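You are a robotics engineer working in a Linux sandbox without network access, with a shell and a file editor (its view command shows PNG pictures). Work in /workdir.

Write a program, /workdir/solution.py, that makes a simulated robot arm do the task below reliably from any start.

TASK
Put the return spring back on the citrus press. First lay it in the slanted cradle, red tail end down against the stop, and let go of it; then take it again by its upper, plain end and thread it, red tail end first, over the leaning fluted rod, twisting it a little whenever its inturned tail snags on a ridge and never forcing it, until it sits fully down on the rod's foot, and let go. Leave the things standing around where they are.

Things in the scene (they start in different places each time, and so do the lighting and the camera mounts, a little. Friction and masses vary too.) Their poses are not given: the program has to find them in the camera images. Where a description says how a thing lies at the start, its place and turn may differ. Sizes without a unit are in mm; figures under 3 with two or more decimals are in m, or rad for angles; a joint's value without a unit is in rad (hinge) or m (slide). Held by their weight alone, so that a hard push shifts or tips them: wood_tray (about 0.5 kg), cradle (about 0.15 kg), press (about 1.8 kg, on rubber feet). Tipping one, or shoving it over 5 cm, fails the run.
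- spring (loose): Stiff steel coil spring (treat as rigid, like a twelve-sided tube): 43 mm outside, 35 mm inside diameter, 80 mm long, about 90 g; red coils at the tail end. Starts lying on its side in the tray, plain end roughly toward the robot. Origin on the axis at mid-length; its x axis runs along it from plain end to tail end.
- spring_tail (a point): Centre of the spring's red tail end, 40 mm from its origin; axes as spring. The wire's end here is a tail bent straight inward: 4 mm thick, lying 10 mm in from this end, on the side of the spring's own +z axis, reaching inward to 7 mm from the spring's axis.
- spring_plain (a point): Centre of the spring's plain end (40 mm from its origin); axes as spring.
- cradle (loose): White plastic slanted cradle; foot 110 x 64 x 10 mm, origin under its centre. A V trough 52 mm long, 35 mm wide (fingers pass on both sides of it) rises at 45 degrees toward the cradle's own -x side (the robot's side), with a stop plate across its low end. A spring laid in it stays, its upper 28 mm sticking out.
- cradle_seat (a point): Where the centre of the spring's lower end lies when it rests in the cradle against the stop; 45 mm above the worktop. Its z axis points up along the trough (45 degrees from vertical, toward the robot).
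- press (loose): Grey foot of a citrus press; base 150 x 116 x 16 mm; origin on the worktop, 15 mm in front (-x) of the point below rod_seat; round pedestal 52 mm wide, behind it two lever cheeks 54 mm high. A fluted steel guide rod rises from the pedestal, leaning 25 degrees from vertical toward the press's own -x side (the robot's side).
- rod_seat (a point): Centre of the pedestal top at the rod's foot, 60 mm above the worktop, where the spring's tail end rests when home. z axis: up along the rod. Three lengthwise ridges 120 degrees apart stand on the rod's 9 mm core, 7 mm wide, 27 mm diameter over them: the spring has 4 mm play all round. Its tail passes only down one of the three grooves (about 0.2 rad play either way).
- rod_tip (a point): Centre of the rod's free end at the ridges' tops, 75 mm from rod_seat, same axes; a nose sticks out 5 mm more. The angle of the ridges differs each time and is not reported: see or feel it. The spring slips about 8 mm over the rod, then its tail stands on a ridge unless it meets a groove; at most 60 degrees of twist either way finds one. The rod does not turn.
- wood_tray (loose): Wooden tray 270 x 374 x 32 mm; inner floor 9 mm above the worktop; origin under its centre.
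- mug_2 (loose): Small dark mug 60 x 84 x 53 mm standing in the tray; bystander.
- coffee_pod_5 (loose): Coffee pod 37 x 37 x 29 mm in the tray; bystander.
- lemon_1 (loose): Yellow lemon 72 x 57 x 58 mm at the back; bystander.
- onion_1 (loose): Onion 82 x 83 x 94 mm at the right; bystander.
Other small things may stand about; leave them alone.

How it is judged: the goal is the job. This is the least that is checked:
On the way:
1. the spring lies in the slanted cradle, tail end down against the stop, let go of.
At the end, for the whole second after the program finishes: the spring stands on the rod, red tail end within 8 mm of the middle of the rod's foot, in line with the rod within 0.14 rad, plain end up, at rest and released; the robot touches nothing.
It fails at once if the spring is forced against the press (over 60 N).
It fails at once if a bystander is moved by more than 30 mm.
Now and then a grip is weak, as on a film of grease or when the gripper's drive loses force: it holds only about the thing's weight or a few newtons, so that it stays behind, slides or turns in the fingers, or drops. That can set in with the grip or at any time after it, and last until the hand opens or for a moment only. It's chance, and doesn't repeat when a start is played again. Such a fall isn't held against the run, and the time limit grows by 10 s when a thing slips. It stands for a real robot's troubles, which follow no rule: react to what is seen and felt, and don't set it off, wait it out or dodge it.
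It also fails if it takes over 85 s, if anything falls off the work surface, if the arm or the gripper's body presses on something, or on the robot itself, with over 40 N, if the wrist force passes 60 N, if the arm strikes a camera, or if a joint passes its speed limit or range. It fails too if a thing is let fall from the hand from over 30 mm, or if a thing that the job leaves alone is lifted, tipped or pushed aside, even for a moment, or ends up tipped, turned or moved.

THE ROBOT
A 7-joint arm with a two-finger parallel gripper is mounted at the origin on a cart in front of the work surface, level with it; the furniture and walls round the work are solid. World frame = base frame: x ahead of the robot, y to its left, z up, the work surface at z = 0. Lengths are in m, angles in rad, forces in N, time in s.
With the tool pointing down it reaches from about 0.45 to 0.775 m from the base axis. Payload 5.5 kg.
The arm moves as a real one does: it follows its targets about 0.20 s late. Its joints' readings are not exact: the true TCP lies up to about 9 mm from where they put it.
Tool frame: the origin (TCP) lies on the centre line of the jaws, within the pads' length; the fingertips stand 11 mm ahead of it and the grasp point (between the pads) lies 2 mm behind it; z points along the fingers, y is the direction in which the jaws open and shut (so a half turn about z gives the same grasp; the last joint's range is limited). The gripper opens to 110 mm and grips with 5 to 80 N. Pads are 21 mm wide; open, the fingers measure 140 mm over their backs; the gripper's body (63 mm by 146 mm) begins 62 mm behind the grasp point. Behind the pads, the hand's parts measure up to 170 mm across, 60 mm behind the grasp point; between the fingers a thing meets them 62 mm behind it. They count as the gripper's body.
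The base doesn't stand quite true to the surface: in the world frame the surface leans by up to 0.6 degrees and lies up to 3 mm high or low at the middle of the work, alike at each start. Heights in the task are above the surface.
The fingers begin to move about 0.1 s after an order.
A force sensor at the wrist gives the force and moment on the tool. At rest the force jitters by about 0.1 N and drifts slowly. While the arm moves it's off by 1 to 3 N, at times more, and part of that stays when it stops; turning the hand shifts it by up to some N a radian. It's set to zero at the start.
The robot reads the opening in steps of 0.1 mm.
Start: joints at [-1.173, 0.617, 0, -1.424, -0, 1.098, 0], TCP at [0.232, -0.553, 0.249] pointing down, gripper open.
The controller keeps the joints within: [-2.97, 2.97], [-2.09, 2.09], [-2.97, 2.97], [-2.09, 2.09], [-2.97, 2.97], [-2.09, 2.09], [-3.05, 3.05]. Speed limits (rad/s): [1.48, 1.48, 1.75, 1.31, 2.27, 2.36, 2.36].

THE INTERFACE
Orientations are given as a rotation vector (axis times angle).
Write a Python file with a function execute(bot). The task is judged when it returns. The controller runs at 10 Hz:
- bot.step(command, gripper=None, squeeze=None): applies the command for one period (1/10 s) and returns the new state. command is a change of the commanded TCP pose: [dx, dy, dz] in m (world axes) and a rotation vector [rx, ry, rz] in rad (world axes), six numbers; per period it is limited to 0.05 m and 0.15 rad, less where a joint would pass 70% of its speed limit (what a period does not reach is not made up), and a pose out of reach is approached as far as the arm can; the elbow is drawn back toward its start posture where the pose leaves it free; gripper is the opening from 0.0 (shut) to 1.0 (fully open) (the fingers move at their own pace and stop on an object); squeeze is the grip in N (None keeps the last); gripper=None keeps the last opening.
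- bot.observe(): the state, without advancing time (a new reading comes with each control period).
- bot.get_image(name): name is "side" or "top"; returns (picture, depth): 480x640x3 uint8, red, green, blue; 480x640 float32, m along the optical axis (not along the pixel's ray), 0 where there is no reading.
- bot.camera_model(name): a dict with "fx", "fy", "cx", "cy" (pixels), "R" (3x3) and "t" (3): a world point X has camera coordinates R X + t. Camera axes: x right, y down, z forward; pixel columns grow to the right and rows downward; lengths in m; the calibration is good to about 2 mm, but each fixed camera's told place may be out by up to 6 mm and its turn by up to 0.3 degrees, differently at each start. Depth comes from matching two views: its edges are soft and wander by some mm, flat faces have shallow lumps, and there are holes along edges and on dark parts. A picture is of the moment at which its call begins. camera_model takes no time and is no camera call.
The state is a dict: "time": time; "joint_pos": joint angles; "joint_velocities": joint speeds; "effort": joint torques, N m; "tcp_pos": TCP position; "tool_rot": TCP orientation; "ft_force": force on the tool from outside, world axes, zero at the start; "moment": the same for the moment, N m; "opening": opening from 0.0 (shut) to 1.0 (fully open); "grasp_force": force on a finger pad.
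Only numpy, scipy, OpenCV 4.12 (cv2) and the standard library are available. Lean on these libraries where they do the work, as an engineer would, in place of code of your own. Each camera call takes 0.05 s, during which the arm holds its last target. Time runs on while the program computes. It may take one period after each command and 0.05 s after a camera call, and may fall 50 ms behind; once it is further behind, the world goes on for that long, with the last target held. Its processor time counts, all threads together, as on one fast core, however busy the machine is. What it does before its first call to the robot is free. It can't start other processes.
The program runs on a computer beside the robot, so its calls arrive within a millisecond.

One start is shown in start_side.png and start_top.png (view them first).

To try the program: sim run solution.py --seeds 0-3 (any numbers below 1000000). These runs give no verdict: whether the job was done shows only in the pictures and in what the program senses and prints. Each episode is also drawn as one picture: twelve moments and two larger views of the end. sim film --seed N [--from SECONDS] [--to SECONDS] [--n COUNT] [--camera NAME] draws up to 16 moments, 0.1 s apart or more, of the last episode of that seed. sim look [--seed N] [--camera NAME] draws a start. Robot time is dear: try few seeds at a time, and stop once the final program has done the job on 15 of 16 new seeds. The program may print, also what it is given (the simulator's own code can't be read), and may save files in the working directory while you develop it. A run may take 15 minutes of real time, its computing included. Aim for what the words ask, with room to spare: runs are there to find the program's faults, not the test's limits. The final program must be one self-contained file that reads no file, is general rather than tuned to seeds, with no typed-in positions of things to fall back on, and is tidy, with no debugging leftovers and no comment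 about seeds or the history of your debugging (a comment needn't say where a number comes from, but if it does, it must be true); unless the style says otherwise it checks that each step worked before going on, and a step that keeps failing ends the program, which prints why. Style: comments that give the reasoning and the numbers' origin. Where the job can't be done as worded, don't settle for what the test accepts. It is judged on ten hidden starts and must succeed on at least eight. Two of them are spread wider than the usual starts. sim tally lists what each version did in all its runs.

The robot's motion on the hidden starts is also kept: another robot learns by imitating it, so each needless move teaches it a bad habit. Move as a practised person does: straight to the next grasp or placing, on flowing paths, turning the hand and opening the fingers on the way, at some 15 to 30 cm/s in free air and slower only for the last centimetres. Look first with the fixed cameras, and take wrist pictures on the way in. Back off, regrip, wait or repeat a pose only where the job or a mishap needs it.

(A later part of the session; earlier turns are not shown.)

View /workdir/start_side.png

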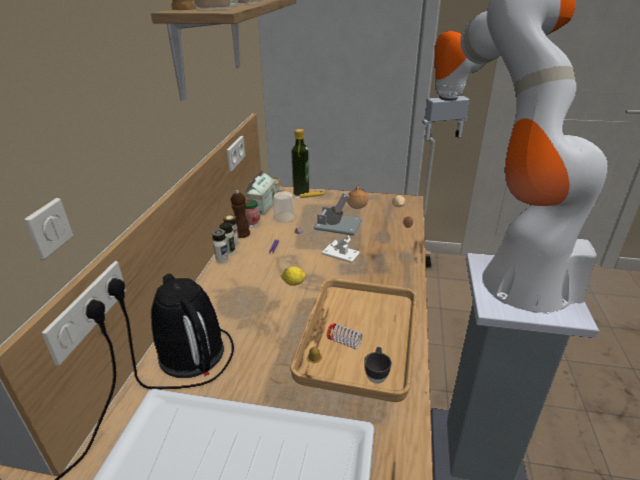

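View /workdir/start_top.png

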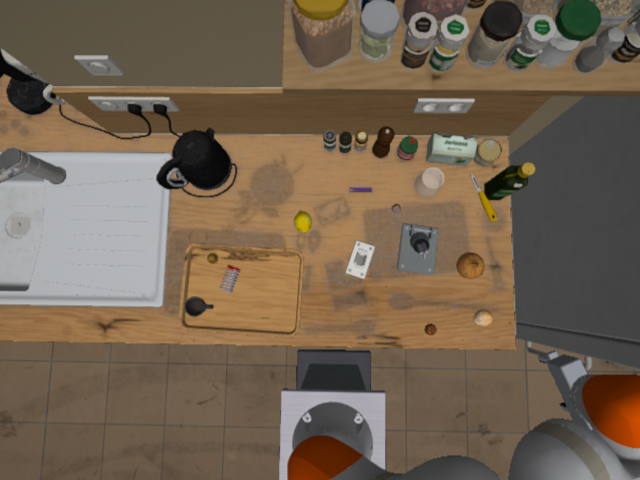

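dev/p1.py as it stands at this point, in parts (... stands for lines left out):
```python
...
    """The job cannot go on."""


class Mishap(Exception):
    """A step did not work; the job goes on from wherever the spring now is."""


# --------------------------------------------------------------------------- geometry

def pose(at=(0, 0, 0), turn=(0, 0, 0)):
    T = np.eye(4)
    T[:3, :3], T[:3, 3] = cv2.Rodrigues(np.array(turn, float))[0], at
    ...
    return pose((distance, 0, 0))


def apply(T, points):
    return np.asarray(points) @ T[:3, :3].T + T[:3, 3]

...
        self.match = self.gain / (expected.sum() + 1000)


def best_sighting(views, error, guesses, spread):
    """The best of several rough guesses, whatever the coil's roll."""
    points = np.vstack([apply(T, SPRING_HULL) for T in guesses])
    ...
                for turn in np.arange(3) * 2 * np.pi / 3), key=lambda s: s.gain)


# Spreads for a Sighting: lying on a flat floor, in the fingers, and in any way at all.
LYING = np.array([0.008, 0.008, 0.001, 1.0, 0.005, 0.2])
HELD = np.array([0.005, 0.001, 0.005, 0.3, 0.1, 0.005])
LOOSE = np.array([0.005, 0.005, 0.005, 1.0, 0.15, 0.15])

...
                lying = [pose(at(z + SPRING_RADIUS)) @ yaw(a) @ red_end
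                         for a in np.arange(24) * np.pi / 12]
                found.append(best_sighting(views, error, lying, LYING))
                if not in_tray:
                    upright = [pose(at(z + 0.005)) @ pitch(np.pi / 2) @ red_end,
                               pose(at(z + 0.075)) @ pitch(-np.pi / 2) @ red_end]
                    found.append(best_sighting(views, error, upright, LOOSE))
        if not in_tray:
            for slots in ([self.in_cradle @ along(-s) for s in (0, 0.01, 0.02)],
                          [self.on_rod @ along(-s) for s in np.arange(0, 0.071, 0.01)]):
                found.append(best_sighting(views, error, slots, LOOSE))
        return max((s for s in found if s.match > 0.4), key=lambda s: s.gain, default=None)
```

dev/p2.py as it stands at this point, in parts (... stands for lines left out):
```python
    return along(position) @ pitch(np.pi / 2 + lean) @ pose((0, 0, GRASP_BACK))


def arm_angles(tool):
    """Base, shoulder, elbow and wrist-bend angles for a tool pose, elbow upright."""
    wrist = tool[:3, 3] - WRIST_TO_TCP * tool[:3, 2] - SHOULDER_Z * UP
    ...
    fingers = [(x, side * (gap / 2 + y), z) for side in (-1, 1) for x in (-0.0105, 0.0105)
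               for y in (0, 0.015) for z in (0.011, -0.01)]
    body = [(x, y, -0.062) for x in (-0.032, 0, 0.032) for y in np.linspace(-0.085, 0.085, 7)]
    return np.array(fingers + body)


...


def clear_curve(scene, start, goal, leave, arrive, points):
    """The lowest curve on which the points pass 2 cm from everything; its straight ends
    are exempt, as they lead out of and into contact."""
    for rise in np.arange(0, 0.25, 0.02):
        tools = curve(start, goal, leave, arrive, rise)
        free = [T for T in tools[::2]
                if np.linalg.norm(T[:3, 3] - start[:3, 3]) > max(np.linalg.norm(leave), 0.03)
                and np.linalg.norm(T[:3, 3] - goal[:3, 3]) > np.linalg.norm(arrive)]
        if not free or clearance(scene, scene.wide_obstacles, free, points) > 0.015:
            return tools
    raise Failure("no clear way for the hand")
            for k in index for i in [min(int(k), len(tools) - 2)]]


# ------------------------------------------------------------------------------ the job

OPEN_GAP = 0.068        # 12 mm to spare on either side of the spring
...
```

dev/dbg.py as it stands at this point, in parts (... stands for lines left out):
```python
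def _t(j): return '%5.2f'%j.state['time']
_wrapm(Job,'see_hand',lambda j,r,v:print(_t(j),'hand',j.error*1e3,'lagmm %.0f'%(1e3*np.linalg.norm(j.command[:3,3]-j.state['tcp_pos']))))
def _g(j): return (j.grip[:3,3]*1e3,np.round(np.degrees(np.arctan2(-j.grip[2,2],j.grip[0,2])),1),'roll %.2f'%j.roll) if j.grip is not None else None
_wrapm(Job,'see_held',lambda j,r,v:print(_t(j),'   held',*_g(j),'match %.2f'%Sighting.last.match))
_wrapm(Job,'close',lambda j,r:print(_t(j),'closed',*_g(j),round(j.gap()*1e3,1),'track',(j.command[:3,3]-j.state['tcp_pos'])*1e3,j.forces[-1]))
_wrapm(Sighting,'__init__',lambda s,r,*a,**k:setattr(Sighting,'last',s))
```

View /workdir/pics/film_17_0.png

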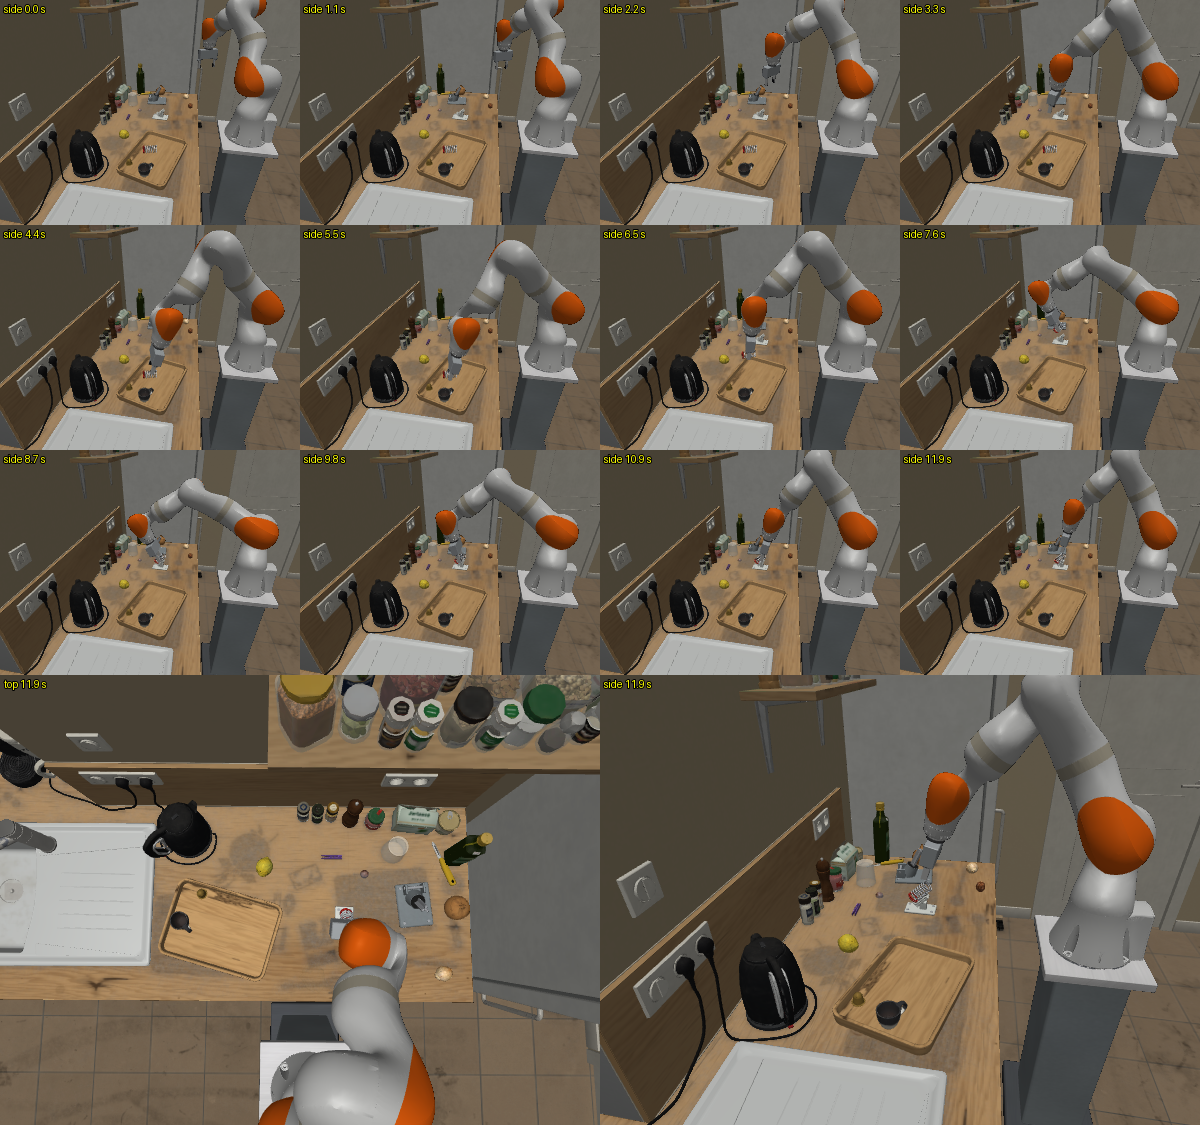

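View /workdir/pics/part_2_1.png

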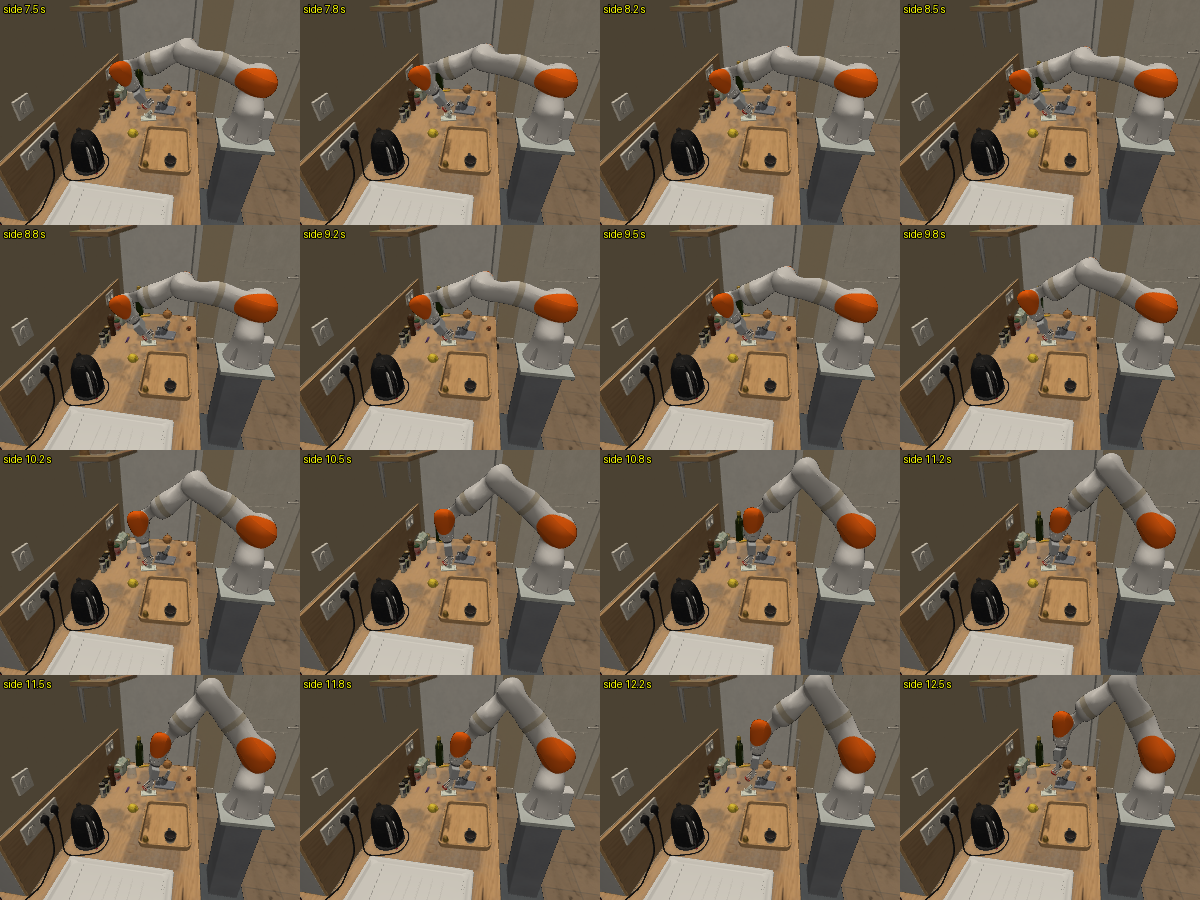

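```bash
cd /workdir; python3 - <<'E'
s=open('dev/p1.py').read()
s=s.replace('''class Mishap(Exception):
    """A step did not work; the job goes on from wherever the spring now is."""
''','''class Mishap(Exception):
    """A step did not work; the job goes on from wherever the spring now is."""


class Slip(Mishap):
    """The spring is still held, but has slid or turned in the fingers."""
''')
s=s.replace('''def apply(T, points):''','''def pivot(point, angle):
    """A pitch about an axis through the point."""
    return pose(point) @ pitch(angle) @ pose(-np.asarray(point))


def apply(T, points):''')
a=s.index('def best_sighting'); b=s.index('# Spreads for a Sighting')
s=s[:a]+'''def likeliest(views, error, guesses, coil_roll, held_by=None):
    """Rough guesses of the spring's pose, in the order of how well they suit the views."""
    points = np.vstack([apply(T, SPRING_HULL) for T in guesses])
    patches = [SpringPatch(view, error, points, 4, held_by) for view in views]
    patches = [p for p in patches if p.used.sum() > 100]
    turn = roll(coil_roll)
    return sorted(guesses, key=lambda T: -sum(p.evidence(T @ turn)[0].sum() for p in patches))


def best_sighting(views, error, guesses, spread):
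    """The best of several rough guesses, whatever the coil's roll."""
    best = max((Sighting(views, error, T, 0.0, spread)
                for T in likeliest(views, error, guesses, 0.0)[:2]), key=lambda s: s.gain)
    return max((Sighting(views, error, best.pose, best.roll + turn, spread)
                for turn in np.arange(3) * 2 * np.pi / 3), key=lambda s: s.gain)


'''+s[b:]
s=s.replace('''HELD = np.array([0.005, 0.001, 0.005, 0.3, 0.1, 0.005])''','''HELD = np.array([0.005, 0.001, 0.005, 0.3, 0.1, 0.005])''')
s=s.replace('''# Spreads for a Sighting: lying on a flat floor, in the fingers, and in any way at all.''','''TRUE_MATCH = 0.3     # true sightings in test pictures scored about 0.6 or more
# Spreads for a Sighting: on a flat floor, kept in one plane by fingers or trough, or free.''')
s=s.replace("if s.match > 0.4)","if s.match > TRUE_MATCH)")
s=s.replace('''                if not in_tray:
                    upright = [pose(at(z + 0.005)) @ pitch(np.pi / 2) @ red_end,
                               pose(at(z + 0.075)) @ pitch(-np.pi / 2) @ red_end]
                    found.append(best_sighting(views, error, upright, LOOSE))
''','''                if not in_tray:
                    # A fallen spring may also stand on end, or be propped up at either end.
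                    heading = yaw(np.arctan2(*at(z)[1::-1]))
                    upright = [pose(at(z + 0.005)) @ heading @ pitch(np.pi / 2) @ red_end,
                               pose(at(z + 0.075)) @ heading @ pitch(-np.pi / 2) @ red_end]
                    propped = [pose(at(z + up)) @ yaw(a) @ pitch(slope) @ red_end
                               for a in np.arange(16) * np.pi / 8
                               for up, slope in ((0.022, 0.4), (0.047, -0.4))]
                    for guesses in (upright, propped):
                        found.append(best_sighting(views, error, guesses, LOOSE))
                        found[-1].gain *= 0.95      # more freedom must earn its place
''')
open('dev/p1.py','w').write(s)

s=open('dev/p2.py').read()
s=s[:s.index('# ------------------------------------------------------------------------------ the job')]
s=s.replace('''    return np.array(fingers + body)''','''    wrist = [(0.08 * np.cos(a), 0.08 * np.sin(a), -0.22) for a in np.arange(8) * np.pi / 4]
    return np.array(fingers + body + wrist)''')
s=s.replace("The lowest curve on which the points pass 2 cm from everything; its straight ends\n    are exempt,","The lowest curve on which the points pass 2 cm above everything; its straight ends\n    are exempt,").replace("points) > 0.015:","points) > 0.02:")
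s+='''# ------------------------------------------------------------------------------ the arm

OPEN_GAP = 0.068    # 12 mm to spare on either side of the spring
SQUEEZE = 20.0      # ample for 0.9 N of spring, yet it lets the spring slide rather than be forced
BUMP = 8.0          # N; well above the 1 to 3 N that the sensor is off by on the move


class Arm:
    """Moves the hand to poses in the table frame, and keeps track of what it holds."""

    def __init__(self, bot, scene):
        self.bot, self.scene = bot, scene
        self.state = bot.observe()
        self.command = reported_tool(self.state)    # in the arm's own frame
        self.error, self.error_spread = np.zeros(3), 0.010
        self.grip = None                            # the tool's pose in the held spring's frame
        self.roll = scene.spring.roll

    def gap(self):
        return self.state["opening"] * FULL_OPENING

    def tool(self):
        return pose(self.error) @ reported_tool(self.state)

    def aim(self):
        return pose(self.error) @ self.command

    def held(self):
        return self.tool() @ np.linalg.inv(self.grip)

    def step(self, target, gap=None):
        """One period toward a pose in the arm's own frame."""
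        change = np.r_[target[:3, 3] - self.command[:3, 3],
                       rotvec(target @ np.linalg.inv(self.command))]
        self.state = self.bot.step(change, None if gap is None else gap / FULL_OPENING, SQUEEZE)
        self.command = target
        if self.grip is not None and self.gap() < 0.036:
            self.grip = None
            raise Mishap("the spring has left the fingers")

    def wait(self, periods, gap=None):
        for _ in range(periods):
            self.step(self.command, gap)

    def follow(self, tools, goal=None, looks=(), check=None, gap=None, end_speed=0.03):
        """Run along a path; returns False if the hand was stopped by a touch.

        At each distance from the end in `looks`, a picture is taken with each camera, one
        a period so that the arm keeps moving, and handed to `check`. Whatever that changes
        in the arm's error or in goal() is blended into the rest of the path.
        """
        plan = timed(pose(-self.error) @ tools, end_speed)
        end = aim = plan[-1][0]
        looks, views, trail = list(looks), [], [reported_tool(self.state)]
        for number, (T, left) in enumerate(plan):
            if goal:
                aim = blend(aim, pose(-self.error) @ goal(), max(0.35, 1 / (len(plan) - number)))
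            target = aim @ np.linalg.inv(end) @ T
            target[:3, 3] = T[:3, 3] + aim[:3, 3] - end[:3, 3]
            before = np.linalg.norm(self.state["ft_force"])
            self.step(target, gap)
            if np.linalg.norm(self.state["ft_force"]) > max(BUMP, before + 1):
                self.step(trail[-1])    # the arm is still on its way in: go back at once
                self.wait(2)
                return False
            trail.append(reported_tool(self.state))
            if views or (looks and left < looks[0]):
                views.append(self.view(self.scene.cameras[len(views)]))
                if len(views) == 2:
                    self.see_hand(views)
                    if check:
                        check(views)
                    looks, views = looks[1:], []
        return True

    def straight(self, goal, **options):
        start = self.aim()
        return self.follow(np.array([blend(start, goal(), u) for u in np.linspace(0, 1, 30)]),
                           goal, **options)

    def shift(self, offset, **options):
        goal = pose(offset) @ self.aim()
        return self.straight(lambda: goal, end_speed=SPEED, **options)

    def travel(self, goal, leave, arrive, **options):
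        points = hand_points(OPEN_GAP)
        if self.grip is not None:
            points = np.vstack([points, apply(np.linalg.inv(self.grip), SPRING_HULL)])
        path = clear_curve(self.scene, self.aim(), goal(), leave, arrive, points)
        return self.follow(path, goal, **options)

    def settle(self, goal):
        """Let the arm catch up, and make up any move that the controller cut short."""
        def astray():
            return (np.linalg.norm(self.command[:3, 3] - self.state["tcp_pos"]) > 0.003 or
                    np.linalg.norm(rotvec(self.command.T @ reported_tool(self.state))) > 0.05)
        self.wait(1)
        for _ in range(3):
            if not astray():
                return
            self.wait(1)
        self.command = reported_tool(self.state)
        self.straight(goal)
        self.wait(3)
        if astray():
            raise Failure("the arm cannot reach the pose it needs")

    def close_on(self, spring):
        for period in range(10):
            before = self.gap()
            self.wait(1, 0)
            if period >= 2 and before - self.gap() < 0.001:
                break
        if not 0.039 < self.gap() < 0.047:
            raise Mishap(f"the fingers closed to {self.gap() * 1000:.0f} mm, not on the spring")
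        # The pads have centred the spring and squared it to themselves.
        grip = np.linalg.inv(spring) @ self.tool()
        self.grip = pose(grip[:3, 3] * (1, 0, 1)) @ pitch(pitch_of(grip))

    def let_go(self):
        self.grip = None
        self.wait(2, OPEN_GAP)

    def view(self, camera):
        return View(camera, *self.bot.get_image(camera.name), self.state)

    def see_hand(self, views):
        self.error, self.error_spread = fit_hand(views, self.error, self.error_spread), 0.003

    def look(self):
        """Both cameras' views, with the arm at rest."""
        views = [self.view(camera) for camera in self.scene.cameras]
        self.see_hand(views)
        return views

    def seen_grip(self, views, slides, turns):
        """The grip as the views show it, also trying the spring slid and turned by these."""
        tool = pose(self.error) @ views[-1].tool
        expected = tool @ np.linalg.inv(self.grip)
        others = [expected @ pivot(self.grip[:3, 3], turn) @ along(slide)
                  for slide in slides for turn in turns]
        other = likeliest(views, self.error, others, self.roll, tool)[0]
        seen = Sighting(views, self.error, expected, self.roll, HELD, tool)
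        if not np.allclose(other, expected):
            for _ in range(2):
                rival = Sighting(views, self.error, other, self.roll, HELD, tool)
                other = rival.pose
            seen = rival if rival.gain > 1.1 * seen.gain else seen
        if seen.match < TRUE_MATCH:
            return None
        self.roll = seen.roll
        return np.linalg.inv(seen.pose) @ tool

    def check_grip(self, views):
        """Correct the grip from the views. More than a grasp's own error means a slip."""
        grip = self.seen_grip(views, np.arange(-2, 4) * 0.009, np.arange(-5, 6) * 0.2)
        if grip is None:
            raise Mishap("the spring is not seen in the fingers")
        moved = np.linalg.norm(grip[:3, 3] - self.grip[:3, 3])
        turned = wrap(pitch_of(grip) - pitch_of(self.grip))
        self.grip = grip
        if moved > 0.006 or abs(turned) > 0.1:
            raise Slip(f"the spring slid {moved * 1000:.0f} mm and turned {turned:.2f} rad")


# ------------------------------------------------------------------------------ the job

TAIL_END = (SPRING_HALF, 0, 0)
PLAIN_END_GRASP = -0.026    # pads wholly on the 28 mm that stick out of the trough
# The grooves are 2.09 rad apart and 0.4 wide, so a sweep from the first twist to the far
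# limit must meet one. At the first twist both cameras see past the hand to the spring.
FIRST_TWIST, TWIST_LIMIT = 0.9, 1.1
# The arm stops about 0.25 s after the tail leaves a ridge: at this rate, near mid-groove.
TWIST_RATE = 0.6
STIFFNESS = 13000.0         # N/m of the arm against the rod, measured
PRESS, TOUCH = 4.5, 2.0     # N: held on a snag; told from the sensor's noise at slow speeds
FEEL_SPEED = 0.005          # the arm's lag then overshoots a touch by about 10 N


def offset_from(spring, target):
    """The tail end's place in the target pose's axes, and the angle between the two."""
    T = np.linalg.inv(target) @ spring
    return apply(T, TAIL_END) - TAIL_END, np.arccos(min(T[0, 0], 1))


def rests_at(spring, target):
    offset, angle = offset_from(spring, target)
    return np.linalg.norm(offset) < 0.007 and angle < 0.14


class Job:
    def __init__(self, bot):
        self.scene = Scene(bot)
        self.arm = Arm(bot, self.scene)
        self.spring = self.scene.spring.pose    # where it was last seen or left
        self.laid = False                       # it has lain in the cradle, let go of
        self.for_rod = False                    # the present grip is the one for threading
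        self.leave = np.zeros(3)                # the way out of the hand's present place

    def run(self):
        arm = self.arm
        for attempt in range(7):
            try:
                if attempt:
                    self.take_stock()
                if arm.grip is None:
                    if self.laid and rests_at(self.spring, self.scene.on_rod):
                        return
                    if self.laid and self.spring[2, 0] < -0.6:      # plain end well up
                        self.take_plain_end(beside=False)
                    else:
                        self.pick()
                if not self.for_rod:
                    self.lay()
                    self.take_plain_end(beside=True)
                self.thread(self.offer())
                self.release()
                return
            except Mishap as mishap:
                print(f"{arm.state['time']:.1f} s: {mishap}")
        raise Failure("too many mishaps")

    # ---- from the tray to the cradle

    def over_cradle(self, slack):
        """Where the spring is let go: 3 mm up, as the stiff arm would shove the light cradle.

        With slack it lies that much flatter over the trough's upper end, and tips in.
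        """
        lip = (SPRING_HALF - 0.052, 0, -SPRING_RADIUS)
        return pose(0.003 * UP) @ self.scene.in_cradle @ pivot(lip, -slack)

    def plan_lay(self, grip):
        """Reach margin, and the least slack that keeps the arm off its full stretch."""
        options = [(min(reach_margin([self.over_cradle(slack) @ grip]), ENOUGH_MARGIN) - slack, slack)
                   for slack in (0, 0.1, 0.2, 0.3)]
        return max(options)

    def pick(self):
        """Take the spring across its middle, leaning so that the cradle too is in reach."""
        arm, scene, spring = self.arm, self.scene, self.spring

        def reach(lean):
            grip = tool_on_spring(0, lean)
            return min(reach_margin([spring @ grip]), self.plan_lay(grip)[0] + 0.0)
        # At 70 degrees the hand is about as far from upright here as at the cradle.
        lean = max(np.radians(np.arange(30, 111, 2)),
                   key=lambda lean: reach(lean) - 0.01 * abs(lean - np.radians(70)))
        if reach_margin([spring @ tool_on_spring(0, lean)]) < -0.2 or spring[2, 0] > 0.7:
            raise Failure("the spring lies where or how the hand cannot take it")

        def room(option):
            position, gap = option
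            tool = spring @ tool_on_spring(position, lean)
            return min(clearance(scene, scene.obstacles, [tool], hand_points(gap)), -0.004)
        position, gap = max(((p, g) for g in (OPEN_GAP, 0.054) for p in (0, -0.012, 0.012)), key=room)
        tool = spring @ tool_on_spring(position, lean)
        self.for_rod = False
        self.grasp(lambda: tool, arm.travel(lambda: tool, self.leave, -0.08 * tool[:3, 2],
                                            looks=(0.15, 0.06), gap=gap))

    def grasp(self, goal, arrived):
        arm = self.arm
        self.leave = 0.06 * UP
        if arrived:
            arm.settle(goal)
        elif np.linalg.norm((arm.tool() - goal())[:3, 3]) > 0.007:
            raise Mishap("the hand met something on its way to the spring")
        arm.close_on(self.spring)

    def lay(self):
        """Lower the spring straight down into the corner between trough and stop."""
        arm = self.arm
        for _ in range(4):
            place = self.over_cradle(self.plan_lay(arm.grip)[1])
            try:
                arrived = arm.travel(lambda: place @ arm.grip, self.leave, 0.06 * UP,
                                     looks=(0.09, 0.035), check=arm.check_grip, end_speed=0.015)
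                break
            except Slip as slip:
                print(f"{arm.state['time']:.1f} s: {slip}")
                self.leave = np.zeros(3)
        else:
            raise Mishap("the spring keeps slipping over the cradle")
        self.leave = 0.06 * UP
        if arrived:
            arm.settle(lambda: place @ arm.grip)
        elif np.linalg.norm((arm.held() - place)[:3, 3]) > 0.010:
            raise Mishap("the spring met something on its way to the cradle")
        arm.let_go()
        self.spring = self.scene.in_cradle

    # ---- from the cradle to the rod

    def at_depth(self, depth, twist, bend=0.0):
        """The spring with its tail end on the rod's axis, `depth` past the tip."""
        return self.scene.on_rod @ along(depth - ROD_LENGTH) @ roll(twist) @ pivot(TAIL_END, bend)

    def rod_reach(self, grip, bend=0.0):
        return reach_margin([self.at_depth(depth, twist, bend) @ grip for depth in (-0.03, ROD_LENGTH)
                             for twist in np.linspace(FIRST_TWIST, -TWIST_LIMIT, 5)])

    def check_cradle(self, views):
        seen = Sighting(views, self.arm.error, self.spring, self.arm.roll, HELD)
        if seen.match < TRUE_MATCH or not rests_at(seen.pose, self.scene.in_cradle):
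            raise Mishap("the spring is not seen lying against the cradle's stop")
        self.laid, self.arm.roll = True, seen.roll

    def take_plain_end(self, beside):
        """Take the upper end, as nearly in line with the spring as the arm can reach.

        Right after laying it down the open fingers are still `beside` the spring, and
        need only swing up along it.
        """
        arm, spring = self.arm, self.spring

        def reach(lean):
            grip = tool_on_spring(PLAIN_END_GRASP, lean)
            here = reach_margin([spring @ grip, pose(0.06 * UP) @ spring @ grip])
            return min(here, self.rod_reach(grip), ENOUGH_MARGIN)
        lean = max(np.radians(np.arange(20, 71, 3)), key=lambda lean: reach(lean) - 0.01 * lean)
        tool = spring @ tool_on_spring(PLAIN_END_GRASP, lean)
        if beside:
            arrived = arm.straight(lambda: tool, looks=(0.016,), check=self.check_cradle, end_speed=0.1)
        else:
            arrived = arm.travel(lambda: tool, self.leave, -0.05 * tool[:3, 2], looks=(0.04,), gap=OPEN_GAP)
        self.for_rod = self.laid
        self.grasp(lambda: tool, arrived)

    def offer(self):
        """Bring the tail end to the rod's tip. Returns the twist, and the bend by which a
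        spring that has turned in the fingers is still out of line with the rod."""
        arm, axis = self.arm, self.scene.on_rod[:3, 0]
        offset, _ = offset_from(arm.held(), self.at_depth(0, 0))
        if offset[0] > 0.004 and np.linalg.norm(offset[1:]) < 0.008:    # already over the rod
            T = np.linalg.inv(self.scene.on_rod) @ arm.held()
            return np.arctan2(T[2, 1], T[1, 1]), 0.0

        def least_bend():
            return max(np.arange(-0.5, 0.51, 0.1), key=lambda bend: min(
                self.rod_reach(arm.grip, bend), 0.02) - 0.01 * abs(bend))

        def goal():
            return self.at_depth(-0.003, FIRST_TWIST, bend) @ arm.grip
        bend = 0.0 if self.rod_reach(arm.grip) > -0.05 else least_bend()
        for slips in range(4):
            before = pitch_of(arm.grip)
            try:
                arrived = arm.travel(goal, self.leave, -0.04 * axis, looks=(0.06, 0.025),
                                     check=arm.check_grip, end_speed=0.02)
                break
            except Slip as slip:
                print(f"{arm.state['time']:.1f} s: {slip}")
                # The hand makes up for a first turn. A second means that the spring
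                # swings freely, and turning the hand would not help.
                bend = bend - wrap(pitch_of(arm.grip) - before) if slips else least_bend()
                bend, self.leave = np.clip(bend, -0.5, 0.5), np.zeros(3)
        else:
            raise Mishap("the spring keeps slipping over the rod")
        self.leave = -0.04 * axis
        if not arrived:
            raise Mishap("the spring met something on its way to the rod")
        if np.linalg.norm(np.cross((arm.tool() - goal())[:3, 3], axis)) > 0.002:
            arm.settle(goal)
        return FIRST_TWIST, bend

    def thread(self, start):
        """Feel the way down: advance while free, press lightly and twist while snagged."""
        arm, rod = self.arm, self.scene.on_rod[:3, :3]
        twist, bend = start
        origin = self.at_depth(0, 0)
        depth = offset_from(arm.aim() @ np.linalg.inv(arm.grip), origin)[0][0]
        aside, turning, reversals = np.zeros(3), -1, 0
        bias, speed = arm.state["ft_force"], 0.0
        through = sliding = False
        for _ in range(200):
            force = (arm.state["ft_force"] - bias) @ rod
            push, reached = -force[0], offset_from(arm.held(), origin)[0][0]
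            touching = push > (TOUCH if speed < 0.015 else 2.5 * TOUCH)
            if not touching and reached < 0.003:
                bias = bias + 0.4 * (arm.state["ft_force"] - bias)

            # A weak grip gives way before the push is felt, so the camera watches too.
            if reached > SNAG_DEPTH + 0.002 and not touching:
                grip = arm.seen_grip([arm.view(self.scene.side)], np.arange(-2, 3) * 0.005, [0])
                slid = 0 if grip is None else grip[0, 3] - arm.grip[0, 3]
                if abs(slid) > 0.004 or sliding:
                    arm.grip = along(slid) @ arm.grip
                    depth, reached, sliding = depth - slid, reached - slid, True
                through = through or reached > SNAG_DEPTH + (0.004 if sliding else 0.005)
                if arm.grip[0, 3] > 0.008:      # soon the palm would meet the plain end
                    raise Mishap("the spring has slid too far up between the fingers")

            if touching and reached > ROD_LENGTH - 0.005 or sliding and reached > ROD_LENGTH - 0.002:
                arm.step(pose(-arm.error) @ pose(rod @ aside) @ self.at_depth(reached - 0.0005, twist) @ arm.grip)
                return
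            if touching and reached < 0.003 and not bend:
                raise Mishap("the spring's rim came down on the rod's tip")
            if reached > ROD_LENGTH + 0.005:
                raise Mishap("the rod's foot was not felt")

            if bend and (touching or reached > 0.005):
                # The tip now holds the tail end, so the fingers can swing the spring in line.
                swing = np.clip(bend, -0.04, 0.04)
                bend, arm.grip = bend - swing, pivot(arm.grip[:3, 3], swing) @ arm.grip
                depth, speed = (reached + (PRESS - push) / STIFFNESS if touching else depth), 0.0
            elif touching:
                # Counted from where the spring is, so the arm's lag does not build up force.
                depth, speed = reached + (1.25 * PRESS - push) / STIFFNESS, 0.0
            else:
                # Slow from 2 mm before the next expected touch: a ridge, then the foot.
                ahead = (ROD_LENGTH if through else SNAG_DEPTH) - 0.002 - depth
                speed = min(FEEL_SPEED + 4 * max(ahead, 0), 0.10 if through else 0.015, speed + 0.03)
                depth += speed * PERIOD
            if not bend and not through and (touching or sliding):
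                twist += turning * TWIST_RATE * PERIOD * (1 if touching else 0.6)
                if turning * twist > TWIST_LIMIT:
                    turning, reversals = -turning, reversals + 1
                if reversals > 2:
                    break
            if not bend:    # give way to the rod sideways; friction alone stays below this
                size = np.linalg.norm(force[1:])
                aside[1:] += force[1:] / (size + 1e-9) * np.clip((size - 2.5) * 1e-4, 0, 5e-4)
            arm.step(pose(-arm.error) @ pose(rod @ aside) @ self.at_depth(depth, twist, bend) @ arm.grip)
        raise Mishap("the tail found no way down the rod")

    def release(self):
        arm, on_rod = self.arm, self.scene.on_rod
        arm.let_go()
        arm.shift(-0.07 * on_rod[:3, 0])
        self.leave = np.zeros(3)
        arm.wait(1)
        views = [arm.view(camera) for camera in self.scene.cameras]
        guess = likeliest(views, arm.error, [on_rod @ along(-s) for s in np.arange(8) * 0.009], 0.0)[0]
        seen = best_sighting(views, arm.error, [guess], LOOSE)
        if seen.match < TRUE_MATCH or not rests_at(seen.pose, on_rod):
            raise Mishap("the spring is not seen on the rod's foot")

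    # ---- after a mishap

    def take_stock(self):
        """Get clear, and find out where the spring is now."""
        arm, scene = self.arm, self.scene
        if arm.grip is not None:
            depth = offset_from(arm.held(), self.at_depth(0, 0))[0]
            if depth[0] > 0 and np.linalg.norm(depth[1:]) < 0.01:
                self.leave = -(depth[0] + 0.02) * scene.on_rod[:3, 0]
            if np.any(self.leave):
                arm.shift(self.leave)
            self.leave = np.zeros(3)
            arm.wait(3)
            try:
                arm.check_grip(arm.look())
            except Slip:
                pass
            return

        arm.wait(1, OPEN_GAP)
        low = 0.13 - arm.aim()[2, 3]
        if low > 0.01:
            arm.shift(low * UP)
        self.leave = np.zeros(3)
        seen = self.find_spring()
        for side in (1, -1):    # the arm may be what hides it
            if seen is None:
                here = arm.aim()
                away = yaw(side * 0.7) @ pose((0.55, 0, 0.25)) @ pitch(np.pi)
                arm.travel(lambda: away, 0.04 * UP, 0.02 * UP, end_speed=SPEED)
                seen = self.find_spring()
        if seen is None:
            raise Failure("cannot find the spring again")

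        # Give the pose a level y axis, for the jaws; an upright spring faces outward.
        axis = seen.pose[:3, 0]
        heading = np.arctan2(*(axis if abs(axis[2]) < 0.97 else seen.pose[:3, 3])[1::-1])
        slope = np.arctan2(-axis[2], axis[:2] @ (np.cos(heading), np.sin(heading)))
        self.spring = pose(seen.pose[:3, 3]) @ yaw(heading) @ pitch(slope)
        turn = np.linalg.inv(self.spring) @ seen.pose
        arm.roll = seen.roll + np.arctan2(turn[2, 1], turn[1, 1])
        if rests_at(self.spring, scene.in_cradle):
            self.spring, self.laid = scene.in_cradle, True

    def find_spring(self):
        """Search both views until the spring is seen to have come to rest."""
        arm = self.arm
        for _ in range(5):
            arm.wait(3)
            seen = self.scene.search([arm.view(camera) for camera in self.scene.cameras], arm.error)
            if seen is None:
                return None
            again = Sighting([arm.view(camera) for camera in self.scene.cameras],
                             arm.error, seen.pose, seen.roll, LOOSE)
            if again.match > TRUE_MATCH and np.linalg.norm((again.pose - seen.pose)[:3, 3]) < 0.005:
                return seen
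        return None


def execute(bot):
    try:
        Job(bot).run()
        print("The spring is on the rod's foot.")
    except Failure as failure:
        print(f"Stopped: {failure}")
'''
s=s.replace("self.plan_lay(grip)[0] + 0.0","self.plan_lay(grip)[0]").replace("                here = arm.aim()\n","")
s=s.replace('''def arm_angles(tool):''','''def pitch_of(T):
    return np.arctan2(-T[2, 0], T[0, 0])


def arm_angles(tool):''')
s=s.replace("rotvec(self.command.T @ reported_tool(self.state))","rotvec(np.linalg.inv(self.command) @ reported_tool(self.state))")
open('dev/p2.py','w').write(s)
E
cat > dev/dbg.py <<'E'

import pickle as _pk, os as _os, sys as _sys
np.set_printoptions(precision=1,suppress=True,linewidth=170)
_V=int(_os.environ.get('V',VERB))
def _wrapm(cls,name,after,before=None):
    f=getattr(cls,name)
    def g(self,*a,**k):
        if before: before(self,*a,**k)
        r=f(self,*a,**k)
        if after: after(self,r,*a,**k)
        return r
    setattr(cls,name,g)
_S=dict(ph='',pk={},log=[],th=[],views=[])
def _t(j): return '%5.2f'%j.state['time']
def _g(g): return '%s lean %.1f'%(g[:3,3]*1e3,np.degrees(wrap(pitch_of(g)-np.pi/2))) if g is not None else None
_wrapm(Sighting,'__init__',lambda s,r,*a,**k:setattr(Sighting,'last',s))
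if _V:
  _wrapm(Arm,'see_hand',lambda j,r,v:print(_t(j),'hand',j.error*1e3))
  _wrapm(Arm,'seen_grip',lambda j,r,v,*a:print(_t(j),'   held',_g(r),'match %.2f'%Sighting.last.match))
  _wrapm(Arm,'close_on',lambda j,r,s:print(_t(j),'closed',_g(j.grip),round(j.gap()*1e3,1)))
else:
  _wrapm(Arm,'seen_grip',lambda j,r,v,*a:_S.setdefault('m',[]).append(Sighting.last.match) or (r is not None and _S.setdefault('d',[]).append(np.linalg.norm((r-j.grip)[:3,3]))))
_wrapm(Scene,'search',lambda s,r,*a,**k:print('search',None if r is None else (r.pose[:3,3]*1e3,r.pose[:3,0]*100,round(float(r.match),2))))
def _st(a,r,*x,**k):
    F=np.linalg.norm(a.state['ft_force']); _S['pk'][_S['ph']]=max(_S['pk'].get(_S['ph'],0),round(float(F),1))
    _S['log'].append(dict(a.state,ph=_S['ph'],cmd=a.command))
    fr=_sys._getframe(2)
    if fr.f_code.co_name=='thread':
        L=fr.f_locals; _S['th'].append((L['reached'],L['twist'],L['push'],L['touching'],np.linalg.norm(L['force'][1:]),np.linalg.norm(L['aside'])))
        if _V>1: print(_t(a),'d %.1f r %.1f tw %.2f bend %.2f'%(L['depth']*1e3,L['reached']*1e3,L['twist'],L['bend']),L['force'],L['aside']*1e3,L['through'],L['sliding'],round(a.state['grasp_force'],1))
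_wrapm(Arm,'step',_st)
def _vw(a,v,c): _S['views'].append((c.name,a.state['time'],v.image[130:400,150:520].copy(),c.project(a.tool()[:3,3])-(150,130)))
_wrapm(Arm,'view',_vw)
for _n in('pick','lay','take_plain_end','offer','thread','release','take_stock'):
    _wrapm(Job,_n,None,lambda j,*a,_n=_n,**k:(_S.update(ph=_n),_S.setdefault('tl',[]).append('%s@%.1f'%(_n,j.arm.state['time']))))
_wrapm(Job,'check_cradle',lambda j,r,v:_S.update(cr=(offset_from(Sighting.last.pose,j.scene.in_cradle)[0]*1e3,round(float(Sighting.last.match),2))))
def _rel(j,r):
    o,a=offset_from(Sighting.last.pose,j.scene.on_rod); print('final',o*1e3,round(a,2),'match %.2f'%Sighting.last.match)
_wrapm(Job,'release',_rel)
_wrapm(Job,'__init__',lambda j,r,b:(_S.update(job=j),print('cradle',j.scene.in_cradle[:2,3]*1e3,'rod',j.scene.on_rod[:2,3]*1e3)))
_ex=execute
def execute(bot):
    try: _ex(INJECT(bot))
    finally:
        print(' '.join(_S.get('tl',[]))); print('peaks',_S['pk'],'cradle',_S.get('cr'))
        T=np.array(_S['th'],float)
        if len(T):
            c=T[T[:,3]>0]; print('touch first %.1f last %.1f twist end %.2f latmax %.1f aside %.1f'%(c[0,0]*1e3 if len(c) else -99,T[-1,0]*1e3,T[-1,1],T[:,4].max(),T[:,5].max()*1e3),'minmatch %.2f maxd %.1f'%(min(_S.get('m',[9])),1e3*max(_S.get('d',[0]))))
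        if 'job' in _S:
            nm='/workdir/data/r%d_%d.pkl'%tuple(_S['job'].scene.in_cradle[:2,3]*[100,-100]); _pk.dump(dict(log=_S['log'],views=_S['views'][-100:]),open(nm,'wb')); print(nm)
E
cat > dev/mk.sh <<'E'
# usage: mk.sh verbosity [injection file]
cd /workdir; cat dev/p1.py dev/p2.py > solution.py
(cat solution.py; echo "VERB=$1"; echo "INJECT=lambda b:b"; cat dev/dbg.py; [ -n "$2" ] && cat $2) > dev/run.py; true
E
sh dev/mk.sh 2; sim run dev/run.py --seeds 1-2
```

```text
seed 1: ran (20.27 s, 0.57 s of it while the program computed)
  peaks (forces smoothed over 0.04 s; joint_speed as a share of its limit): {'wrist_N': 19.95, 'joint_speed': 0.5}
  printed:
    search (array([472.7, 147.2,  30.3]), array([86.5, 50.2,  0.1]), 0.94)
    cradle [618.4 -53.4] rod [ 500.2 -181.7]
     3.40 hand [-1.7 14.2  7.5]
     3.90 hand [-2.6 14.7  7.3]
     4.95 closed [ 0.3  0.  -1.8] lean 82.0 42.7
     7.00 hand [-2.2 14.7  7.7]
     7.00    held [ 0.3  0.  -4.1] lean 81.6 match 0.82
     7.60 hand [-2.2 14.1  7.7]
     7.60    held [ 0.5 -0.  -4.5] lean 81.9 match 0.71
     9.70 hand [-1.5 14.7  7.7]
    11.05 closed [-24.4   0.   -1.3] lean 38.1 42.7
    12.60 hand [-0.6 14.3  9.1]
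    12.60    held [-22.9   0.   -1.4] lean 38.9 match 1.01
    13.07 hand [ 0.4 13.9  9.4]
    13.07    held [-22.4   0.2  -1.9] lean 38.1 match 0.93
    13.80 d -1.5 r -5.1 tw 0.90 bend 0.00 [0. 0. 0.] [0. 0. 0.] False False 20.0
    13.90 d -0.0 r -3.8 tw 0.90 bend 0.00 [-0.4 -0.1  0.3] [0. 0. 0.] False False 20.0
    14.00 d 1.5 r -2.6 tw 0.90 bend 0.00 [-0.4  0.3  0.3] [0. 0. 0.] False False 20.0
    14.10 d 3.0 r -1.2 tw 0.90 bend 0.00 [-0.4 -0.   0. ] [0. 0. 0.] False False 20.0
    14.20 d 4.5 r 0.2 tw 0.90 bend 0.00 [-0.4  0.3  0. ] [0. 0. 0.] False False 20.0
    14.30 d 5.6 r 1.7 tw 0.90 bend 0.00 [-0.4  0.   0.5] [0. 0. 0.] False False 20.0
    14.40 d 6.3 r 3.2 tw 0.90 bend 0.00 [ 0.1  0.  -0.2] [0. 0. 0.] False False 20.0
    14.50 d 6.8 r 4.5 tw 0.90 bend 0.00 [-0.   0.1 -0.2] [0. 0. 0.] False False 20.0
    14.60 d 7.3 r 5.5 tw 0.90 bend 0.00 [ 0.5  0.4 -0.8] [0. 0. 0.] False False 20.0
    14.70 d 7.8 r 6.2 tw 0.90 bend 0.00 [ 0.4  0.2 -0.1] [0. 0. 0.] False False 20.0
    14.80 d 8.3 r 6.8 tw 0.90 bend 0.00 [0.3 0.1 0. ] [0. 0. 0.] False False 20.0
    14.90 d 8.8 r 7.3 tw 0.90 bend 0.00 [ 0.2 -0.  -0. ] [0. 0. 0.] False False 20.0
    15.00 d 9.3 r 7.8 tw 0.90 bend 0.00 [ 0.2 -0.  -0.1] [0. 0. 0.] False False 20.0
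    15.10 d 9.8 r 8.3 tw 0.90 bend 0.00 [-0.  -0.2  0.2] [0. 0. 0.] False False 20.0
    15.20 d 10.3 r 8.8 tw 0.90 bend 0.00 [-0.  -0.4 -0.1] [0. 0. 0.] False False 20.0
    15.30 d 10.8 r 9.3 tw 0.90 bend 0.00 [ 0.3 -0.3 -0.3] [0. 0. 0.] False False 20.0
    15.40 d 11.3 r 9.8 tw 0.90 bend 0.00 [ 0.2  0.1 -0.4] [0. 0. 0.] False False 20.0
    15.40    held [-22.2   0.3  -1.6] lean 38.5 match 1.00
    15.55 d 11.8 r 10.3 tw 0.90 bend 0.00 [ 0.1 -0.1  0.1] [0. 0. 0.] False False 20.0
    15.55    held [-22.3   0.3  -1.8] lean 38.1 match 1.01
    15.70 d 12.3 r 11.0 tw 0.90 bend 0.00 [ 0.1 -0.1 -0.2] [0. 0. 0.] False False 20.0
    15.70    held [-22.1   0.3  -1.7] lean 38.2 match 0.99
    15.85 d 12.8 r 11.5 tw 0.90 bend 0.00 [ 0.4 -0.4 -0.3] [0. 0. 0.] False False 20.0
    15.85    held [-22.2   0.3  -2. ] lean 38.2 match 0.98
    16.00 d 13.3 r 12.1 tw 0.90 bend 0.00 [ 0.  -0.1 -0.2] [0. 0. 0.] False False 20.0
    16.00    held [-22.1   0.3  -1.8] lean 38.2 match 1.02
    16.15 d 13.8 r 12.6 tw 0.90 bend 0.00 [ 0.1 -0.3 -0.2] [0. 0. 0.] False False 20.0
    16.15    held [-22.1   0.3  -1.9] lean 38.2 match 1.01
    16.30 d 17.3 r 13.1 tw 0.90 bend 0.00 [ 0.  -0.1 -0.3] [0. 0. 0.] True False 20.0
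    16.30    held [-21.9   0.3  -1.6] lean 38.3 match 0.95
    16.45 d 23.8 r 13.7 tw 0.90 bend 0.00 [-0.4  0.2 -0.3] [0. 0. 0.] True False 20.0
    16.45    held [-22.1   0.3  -2.5] lean 37.2 match 0.97
    16.60 d 33.3 r 16.2 tw 0.90 bend 0.00 [-0.4  0.1 -0.3] [0. 0. 0.] True False 20.0
    16.60    held [-22.1   0.3  -2. ] lean 38.0 match 0.96
    16.75 d 43.3 r 21.5 tw 0.90 bend 0.00 [-0.3  0.  -0.4] [0. 0. 0.] True False 20.0
    16.75    held [-22.1   0.3  -2.4] lean 37.7 match 0.90
    16.90 d 53.3 r 29.6 tw 0.90 bend 0.00 [-1.   0.2 -0.5] [0. 0. 0.] True False 20.0
    16.90    held [-22.2   0.3  -2.6] lean 37.7 match 0.80
    17.05 d 61.7 r 39.1 tw 0.90 bend 0.00 [ 0.2 -0.3  0.2] [0. 0. 0.] True False 20.0
    17.05    held [-22.    0.3  -2.9] lean 37.2 match 0.83
    17.20 d 66.7 r 48.9 tw 0.90 bend 0.00 [ 0.2  0.1 -0.2] [0. 0. 0.] True False 20.0
    17.20    held [-22.1   0.2  -2.7] lean 37.4 match 0.78
    17.35 d 69.7 r 57.7 tw 0.90 bend 0.00 [ 0.9  0.5 -0.7] [0. 0. 0.] True False 20.0
    17.35    held [-22.3   0.3  -2.8] lean 37.6 match 0.83
    17.50 d 71.5 r 64.0 tw 0.90 bend 0.00 [ 1.1 -0.4 -0.5] [0. 0. 0.] True False 20.0
    17.50    held [-22.7   0.2  -2.9] lean 37.1 match 0.88
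    17.65 d 72.6 r 68.1 tw 0.90 bend 0.00 [ 0.5  0.1 -0.1] [0. 0. 0.] True False 20.0
    17.65    held [-22.6   0.2  -3.1] lean 37.2 match 0.82
    17.80 d 73.3 r 70.5 tw 0.90 bend 0.00 [ 0.2 -0.2 -0.5] [0. 0. 0.] True False 20.0
    17.90 d 73.3 r 72.0 tw 0.90 bend 0.00 [-9.6 -0.4  0.9] [0. 0. 0.] True False 20.0
    final [-3.8 -0.1  1.2] 0.03 match 0.90
    The spring is on the rod's foot.
    pick@0.7 lay@5.0 take_plain_end@8.8 offer@11.1 thread@13.7 release@17.9
    peaks {'pick': 8.4, 'lay': 4.5, 'take_plain_end': 7.2, 'offer': 3.9, 'thread': 21.6, 'release': 6.8} cradle (array([-0.9, -0. ,  1.1]), 0.83)
    touch first 72.0 last 72.0 twist end 0.90 latmax 1.0 aside 0.0 minmatch 9.00 maxd 0.0
    /workdir/data/r61_5.pkl
seed 2: ran (20.97 s, 0.57 s of it while the program computed)
  peaks (forces smoothed over 0.04 s; joint_speed as a share of its limit): {'wrist_N': 17.49, 'joint_speed': 0.53}
  printed:
    search (array([602.6, 259.3,  30.2]), array([ 98.4, -17.5,   0.1]), 1.01)
    cradle [ 521.7 -262.2] rod [ 522.2 -103.7]
     4.00 hand [6.8 8.5 5.1]
     4.40 hand [6.7 9.2 3.6]
     5.55 closed [ 0.7  0.  -1.8] lean 70.0 42.7
     7.80 hand [8.4 8.2 5.9]
     7.80    held [-2.6 -0.1  0.8] lean 69.0 match 1.01
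     8.20 hand [8.9 6.8 6.1]
     8.20    held [-2.7 -0.1  1.3] lean 68.0 match 1.00
     9.80 hand [9.8 6.6 7.1]
    10.75 closed [-24.6   0.   -1.4] lean 47.0 42.7
    11.90 hand [8.3 7.  8.3]
    11.90    held [-26.1  -0.1  -2.5] lean 43.0 match 1.08
    12.27 hand [8.9 6.4 7.8]
    12.27    held [-25.5   0.3  -1.2] lean 43.2 match 1.03
    13.09 d -1.5 r -4.0 tw 0.90 bend 0.00 [0. 0. 0.] [0. 0. 0.] False False 20.0
    13.19 d -0.0 r -3.3 tw 0.90 bend 0.00 [-0.1  0.3  0. ] [0. 0. 0.] False False 20.0
    13.29 d 1.5 r -2.4 tw 0.90 bend 0.00 [ 0.1 -0.4 -0.1] [0. 0. 0.] False False 20.0
    13.39 d 3.0 r -1.2 tw 0.90 bend 0.00 [-0.1  0.6  0.1] [0. 0. 0.] False False 20.0
    13.49 d 4.5 r 0.2 tw 0.90 bend 0.00 [ 0.4 -0.1  0.1] [0. 0. 0.] False False 20.0
    13.59 d 5.6 r 1.7 tw 0.90 bend 0.00 [-0.1  0.1 -0.3] [0. 0. 0.] False False 20.0
    13.69 d 6.3 r 3.2 tw 0.90 bend 0.00 [ 0.  -0.4 -0.8] [0. 0. 0.] False False 20.0
    13.79 d 6.8 r 4.5 tw 0.90 bend 0.00 [ 0.1 -0.1  0.2] [0. 0. 0.] False False 20.0
    13.89 d 7.3 r 5.5 tw 0.90 bend 0.00 [ 0.  -0.4 -0. ] [0. 0. 0.] False False 20.0
    13.99 d 7.8 r 6.2 tw 0.90 bend 0.00 [-0.1  0.  -0. ] [0. 0. 0.] False False 20.0
    14.09 d 8.3 r 6.8 tw 0.90 bend 0.00 [-0.  -0.1 -0.1] [0. 0. 0.] False False 20.0
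    14.19 d 8.8 r 7.3 tw 0.90 bend 0.00 [ 0.1 -0.2  0.2] [0. 0. 0.] False False 20.0
    14.29 d 7.7 r 7.7 tw 0.84 bend 0.00 [-5.7 -0.1  0.2] [0. 0. 0.] False False 20.0
    14.39 d 7.7 r 8.0 tw 0.78 bend 0.00 [-9.5 -0.   0.4] [0. 0. 0.] False False 20.0
    14.49 d 7.8 r 7.9 tw 0.72 bend 0.00 [-7.4 -1.5 -0.7] [0. 0. 0.] False False 20.0
    14.59 d 7.8 r 7.8 tw 0.66 bend 0.00 [-5.6 -1.4 -0.6] [0. 0. 0.] False False 20.0
    14.69 d 7.7 r 7.7 tw 0.60 bend 0.00 [-5.8  0.1 -0.8] [0. 0. 0.] False False 20.0
    14.79 d 7.8 r 7.7 tw 0.54 bend 0.00 [-4.5 -0.8  0. ] [0. 0. 0.] False False 20.0
    14.89 d 7.9 r 7.8 tw 0.48 bend 0.00 [-3.5 -0.2 -0.8] [0. 0. 0.] False False 20.0
    14.99 d 8.4 r 7.8 tw 0.48 bend 0.00 [-2.  0. -0.] [0. 0. 0.] False False 20.0
    15.09 d 8.9 r 7.9 tw 0.48 bend 0.00 [-1.7  0.3 -0.6] [0. 0. 0.] False False 20.0
    15.19 d 9.4 r 8.2 tw 0.48 bend 0.00 [-0.6  1.3 -0.1] [0. 0. 0.] False False 20.0
    15.29 d 9.9 r 8.6 tw 0.48 bend 0.00 [-0.1  0.9  0.1] [0. 0. 0.] False False 20.0
    15.39 d 10.4 r 9.0 tw 0.48 bend 0.00 [-0.6  0.3  0.2] [0. 0. 0.] False False 20.0
    15.49 d 10.9 r 9.5 tw 0.48 bend 0.00 [-0.5  0.4  0.4] [0. 0. 0.] False False 20.0
    15.49    held [-26.    0.4  -1.4] lean 43.1 match 0.89
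    15.64 d 11.4 r 10.0 tw 0.48 bend 0.00 [-0.8  0.5  0.7] [0. 0. 0.] False False 20.0
    15.64    held [-25.7   0.3  -1.4] lean 43.2 match 0.87
    15.79 d 11.9 r 10.7 tw 0.48 bend 0.00 [-0.6  0.5  0.8] [0. 0. 0.] False False 20.0
    15.79    held [-26.    0.3  -1.1] lean 43.6 match 0.85
    15.94 d 12.4 r 11.2 tw 0.48 bend 0.00 [-0.7  0.6  0.9] [0. 0. 0.] False False 20.0
    15.94    held [-26.2   0.3  -1.2] lean 43.9 match 0.87
    16.09 d 12.9 r 11.7 tw 0.48 bend 0.00 [-0.5  0.8  1.2] [0. 0. 0.] False False 20.0
    16.09    held [-26.2   0.4  -1.3] lean 43.6 match 0.78
    16.24 d 13.4 r 12.2 tw 0.48 bend 0.00 [-0.7  0.9  0.9] [0. 0. 0.] False False 20.0
    16.24    held [-26.1   0.4  -1.4] lean 43.3 match 0.91
    16.39 d 13.9 r 12.7 tw 0.48 bend 0.00 [-0.5  0.4  1.1] [0. 0. 0.] False False 20.0
    16.39    held [-26.1   0.3  -1.1] lean 43.8 match 0.86
    16.54 d 17.4 r 13.2 tw 0.48 bend 0.00 [-0.5  0.3  1. ] [0. 0. 0.] True False 20.0
    16.54    held [-25.9   0.3  -1.6] lean 43.4 match 0.84
    16.69 d 23.9 r 13.9 tw 0.48 bend 0.00 [-0.8  0.1  0.8] [0. 0. 0.] True False 20.0
    16.69    held [-26.    0.3  -1.1] lean 43.6 match 0.79
    16.84 d 33.4 r 16.4 tw 0.48 bend 0.00 [-0.8  0.6  0.3] [0. 0. 0.] True False 20.0
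    16.84    held [-25.8   0.3  -1.2] lean 43.6 match 0.75
    16.99 d 43.4 r 21.6 tw 0.48 bend 0.00 [-1.1  0.2  0.1] [0. 0. 0.] True False 20.0
    16.99    held [-25.5   0.4  -1.5] lean 43.0 match 0.77
    17.14 d 53.4 r 29.7 tw 0.48 bend 0.00 [ 0.1 -0.1  0.6] [0. 0. 0.] True False 20.0
    17.14    held [-25.8   0.4  -2.5] lean 42.0 match 0.72
    17.29 d 61.8 r 39.2 tw 0.48 bend 0.00 [-0.6  0.8 -0.1] [0. 0. 0.] True False 20.0
    17.29    held [-26.1   0.4  -2.9] lean 41.6 match 0.75
    17.44 d 66.8 r 49.1 tw 0.48 bend 0.00 [-0.4  0.6  0.8] [0. 0. 0.] True False 20.0
    17.44    held [-26.1   0.3  -4.6] lean 39.7 match 0.71
    17.59 d 69.8 r 57.9 tw 0.48 bend 0.00 [ 0.9  0.5 -0.2] [0. 0. 0.] True False 20.0
    17.59    held [-26.3   0.3  -2.6] lean 42.0 match 0.90
    17.74 d 71.6 r 64.1 tw 0.48 bend 0.00 [0.1 0.2 1.2] [0. 0. 0.] True False 20.0
    17.74    held [-27.1   0.3  -2.7] lean 41.7 match 0.94
    17.89 d 72.6 r 68.1 tw 0.48 bend 0.00 [ 0.2 -0.4  0. ] [0. 0. 0.] True False 20.0
    17.89    held [-27.3   0.3  -1.2] lean 43.6 match 0.98
    18.04 d 73.3 r 70.6 tw 0.48 bend 0.00 [-0.2  0.1  0.2] [0. 0. 0.] True False 20.0
    18.04    held [-27.    0.3  -1.3] lean 43.3 match 1.03
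    18.19 d 73.8 r 72.0 tw 0.48 bend 0.00 [-0.5 -0.1  0.3] [0. 0. 0.] True False 20.0
    18.19    held [-26.9   0.3  -1.8] lean 42.8 match 1.11
    18.34 d 74.3 r 72.9 tw 0.48 bend 0.00 [-0.2  0.1  0.7] [0. 0. 0.] True False 20.0
    18.34    held [-26.7   0.3  -1. ] lean 43.7 match 1.03
    18.49 d 74.8 r 73.5 tw 0.48 bend 0.00 [-1.1  0.2  0.9] [0. 0. 0.] True False 20.0
    18.59 d 74.8 r 73.8 tw 0.48 bend 0.00 [-13.8  -0.5   3.2] [0. 0. 0.] True False 20.0
    final [ 0.8 10.6  2.6] 0.26 match 1.14
    The spring is on the rod's foot.
    pick@0.7 lay@5.5 take_plain_end@9.2 offer@10.8 thread@13.0 release@18.6
    peaks {'pick': 3.6, 'lay': 4.2, 'take_plain_end': 6.3, 'offer': 2.7, 'thread': 18.3, 'release': 6.4} cradle (array([0.6, 0. , 0.1]), 1.06)
    touch first 7.7 last 73.8 twist end 0.48 latmax 3.3 aside 0.0 minmatch 9.00 maxd 0.0
    /workdir/data/r52_26.pkl
seed 1 drawn, picture: /workdir/pics/film_19_1.png
seed 2 drawn, picture: /workdir/pics/film_19_2.png
2 run
```

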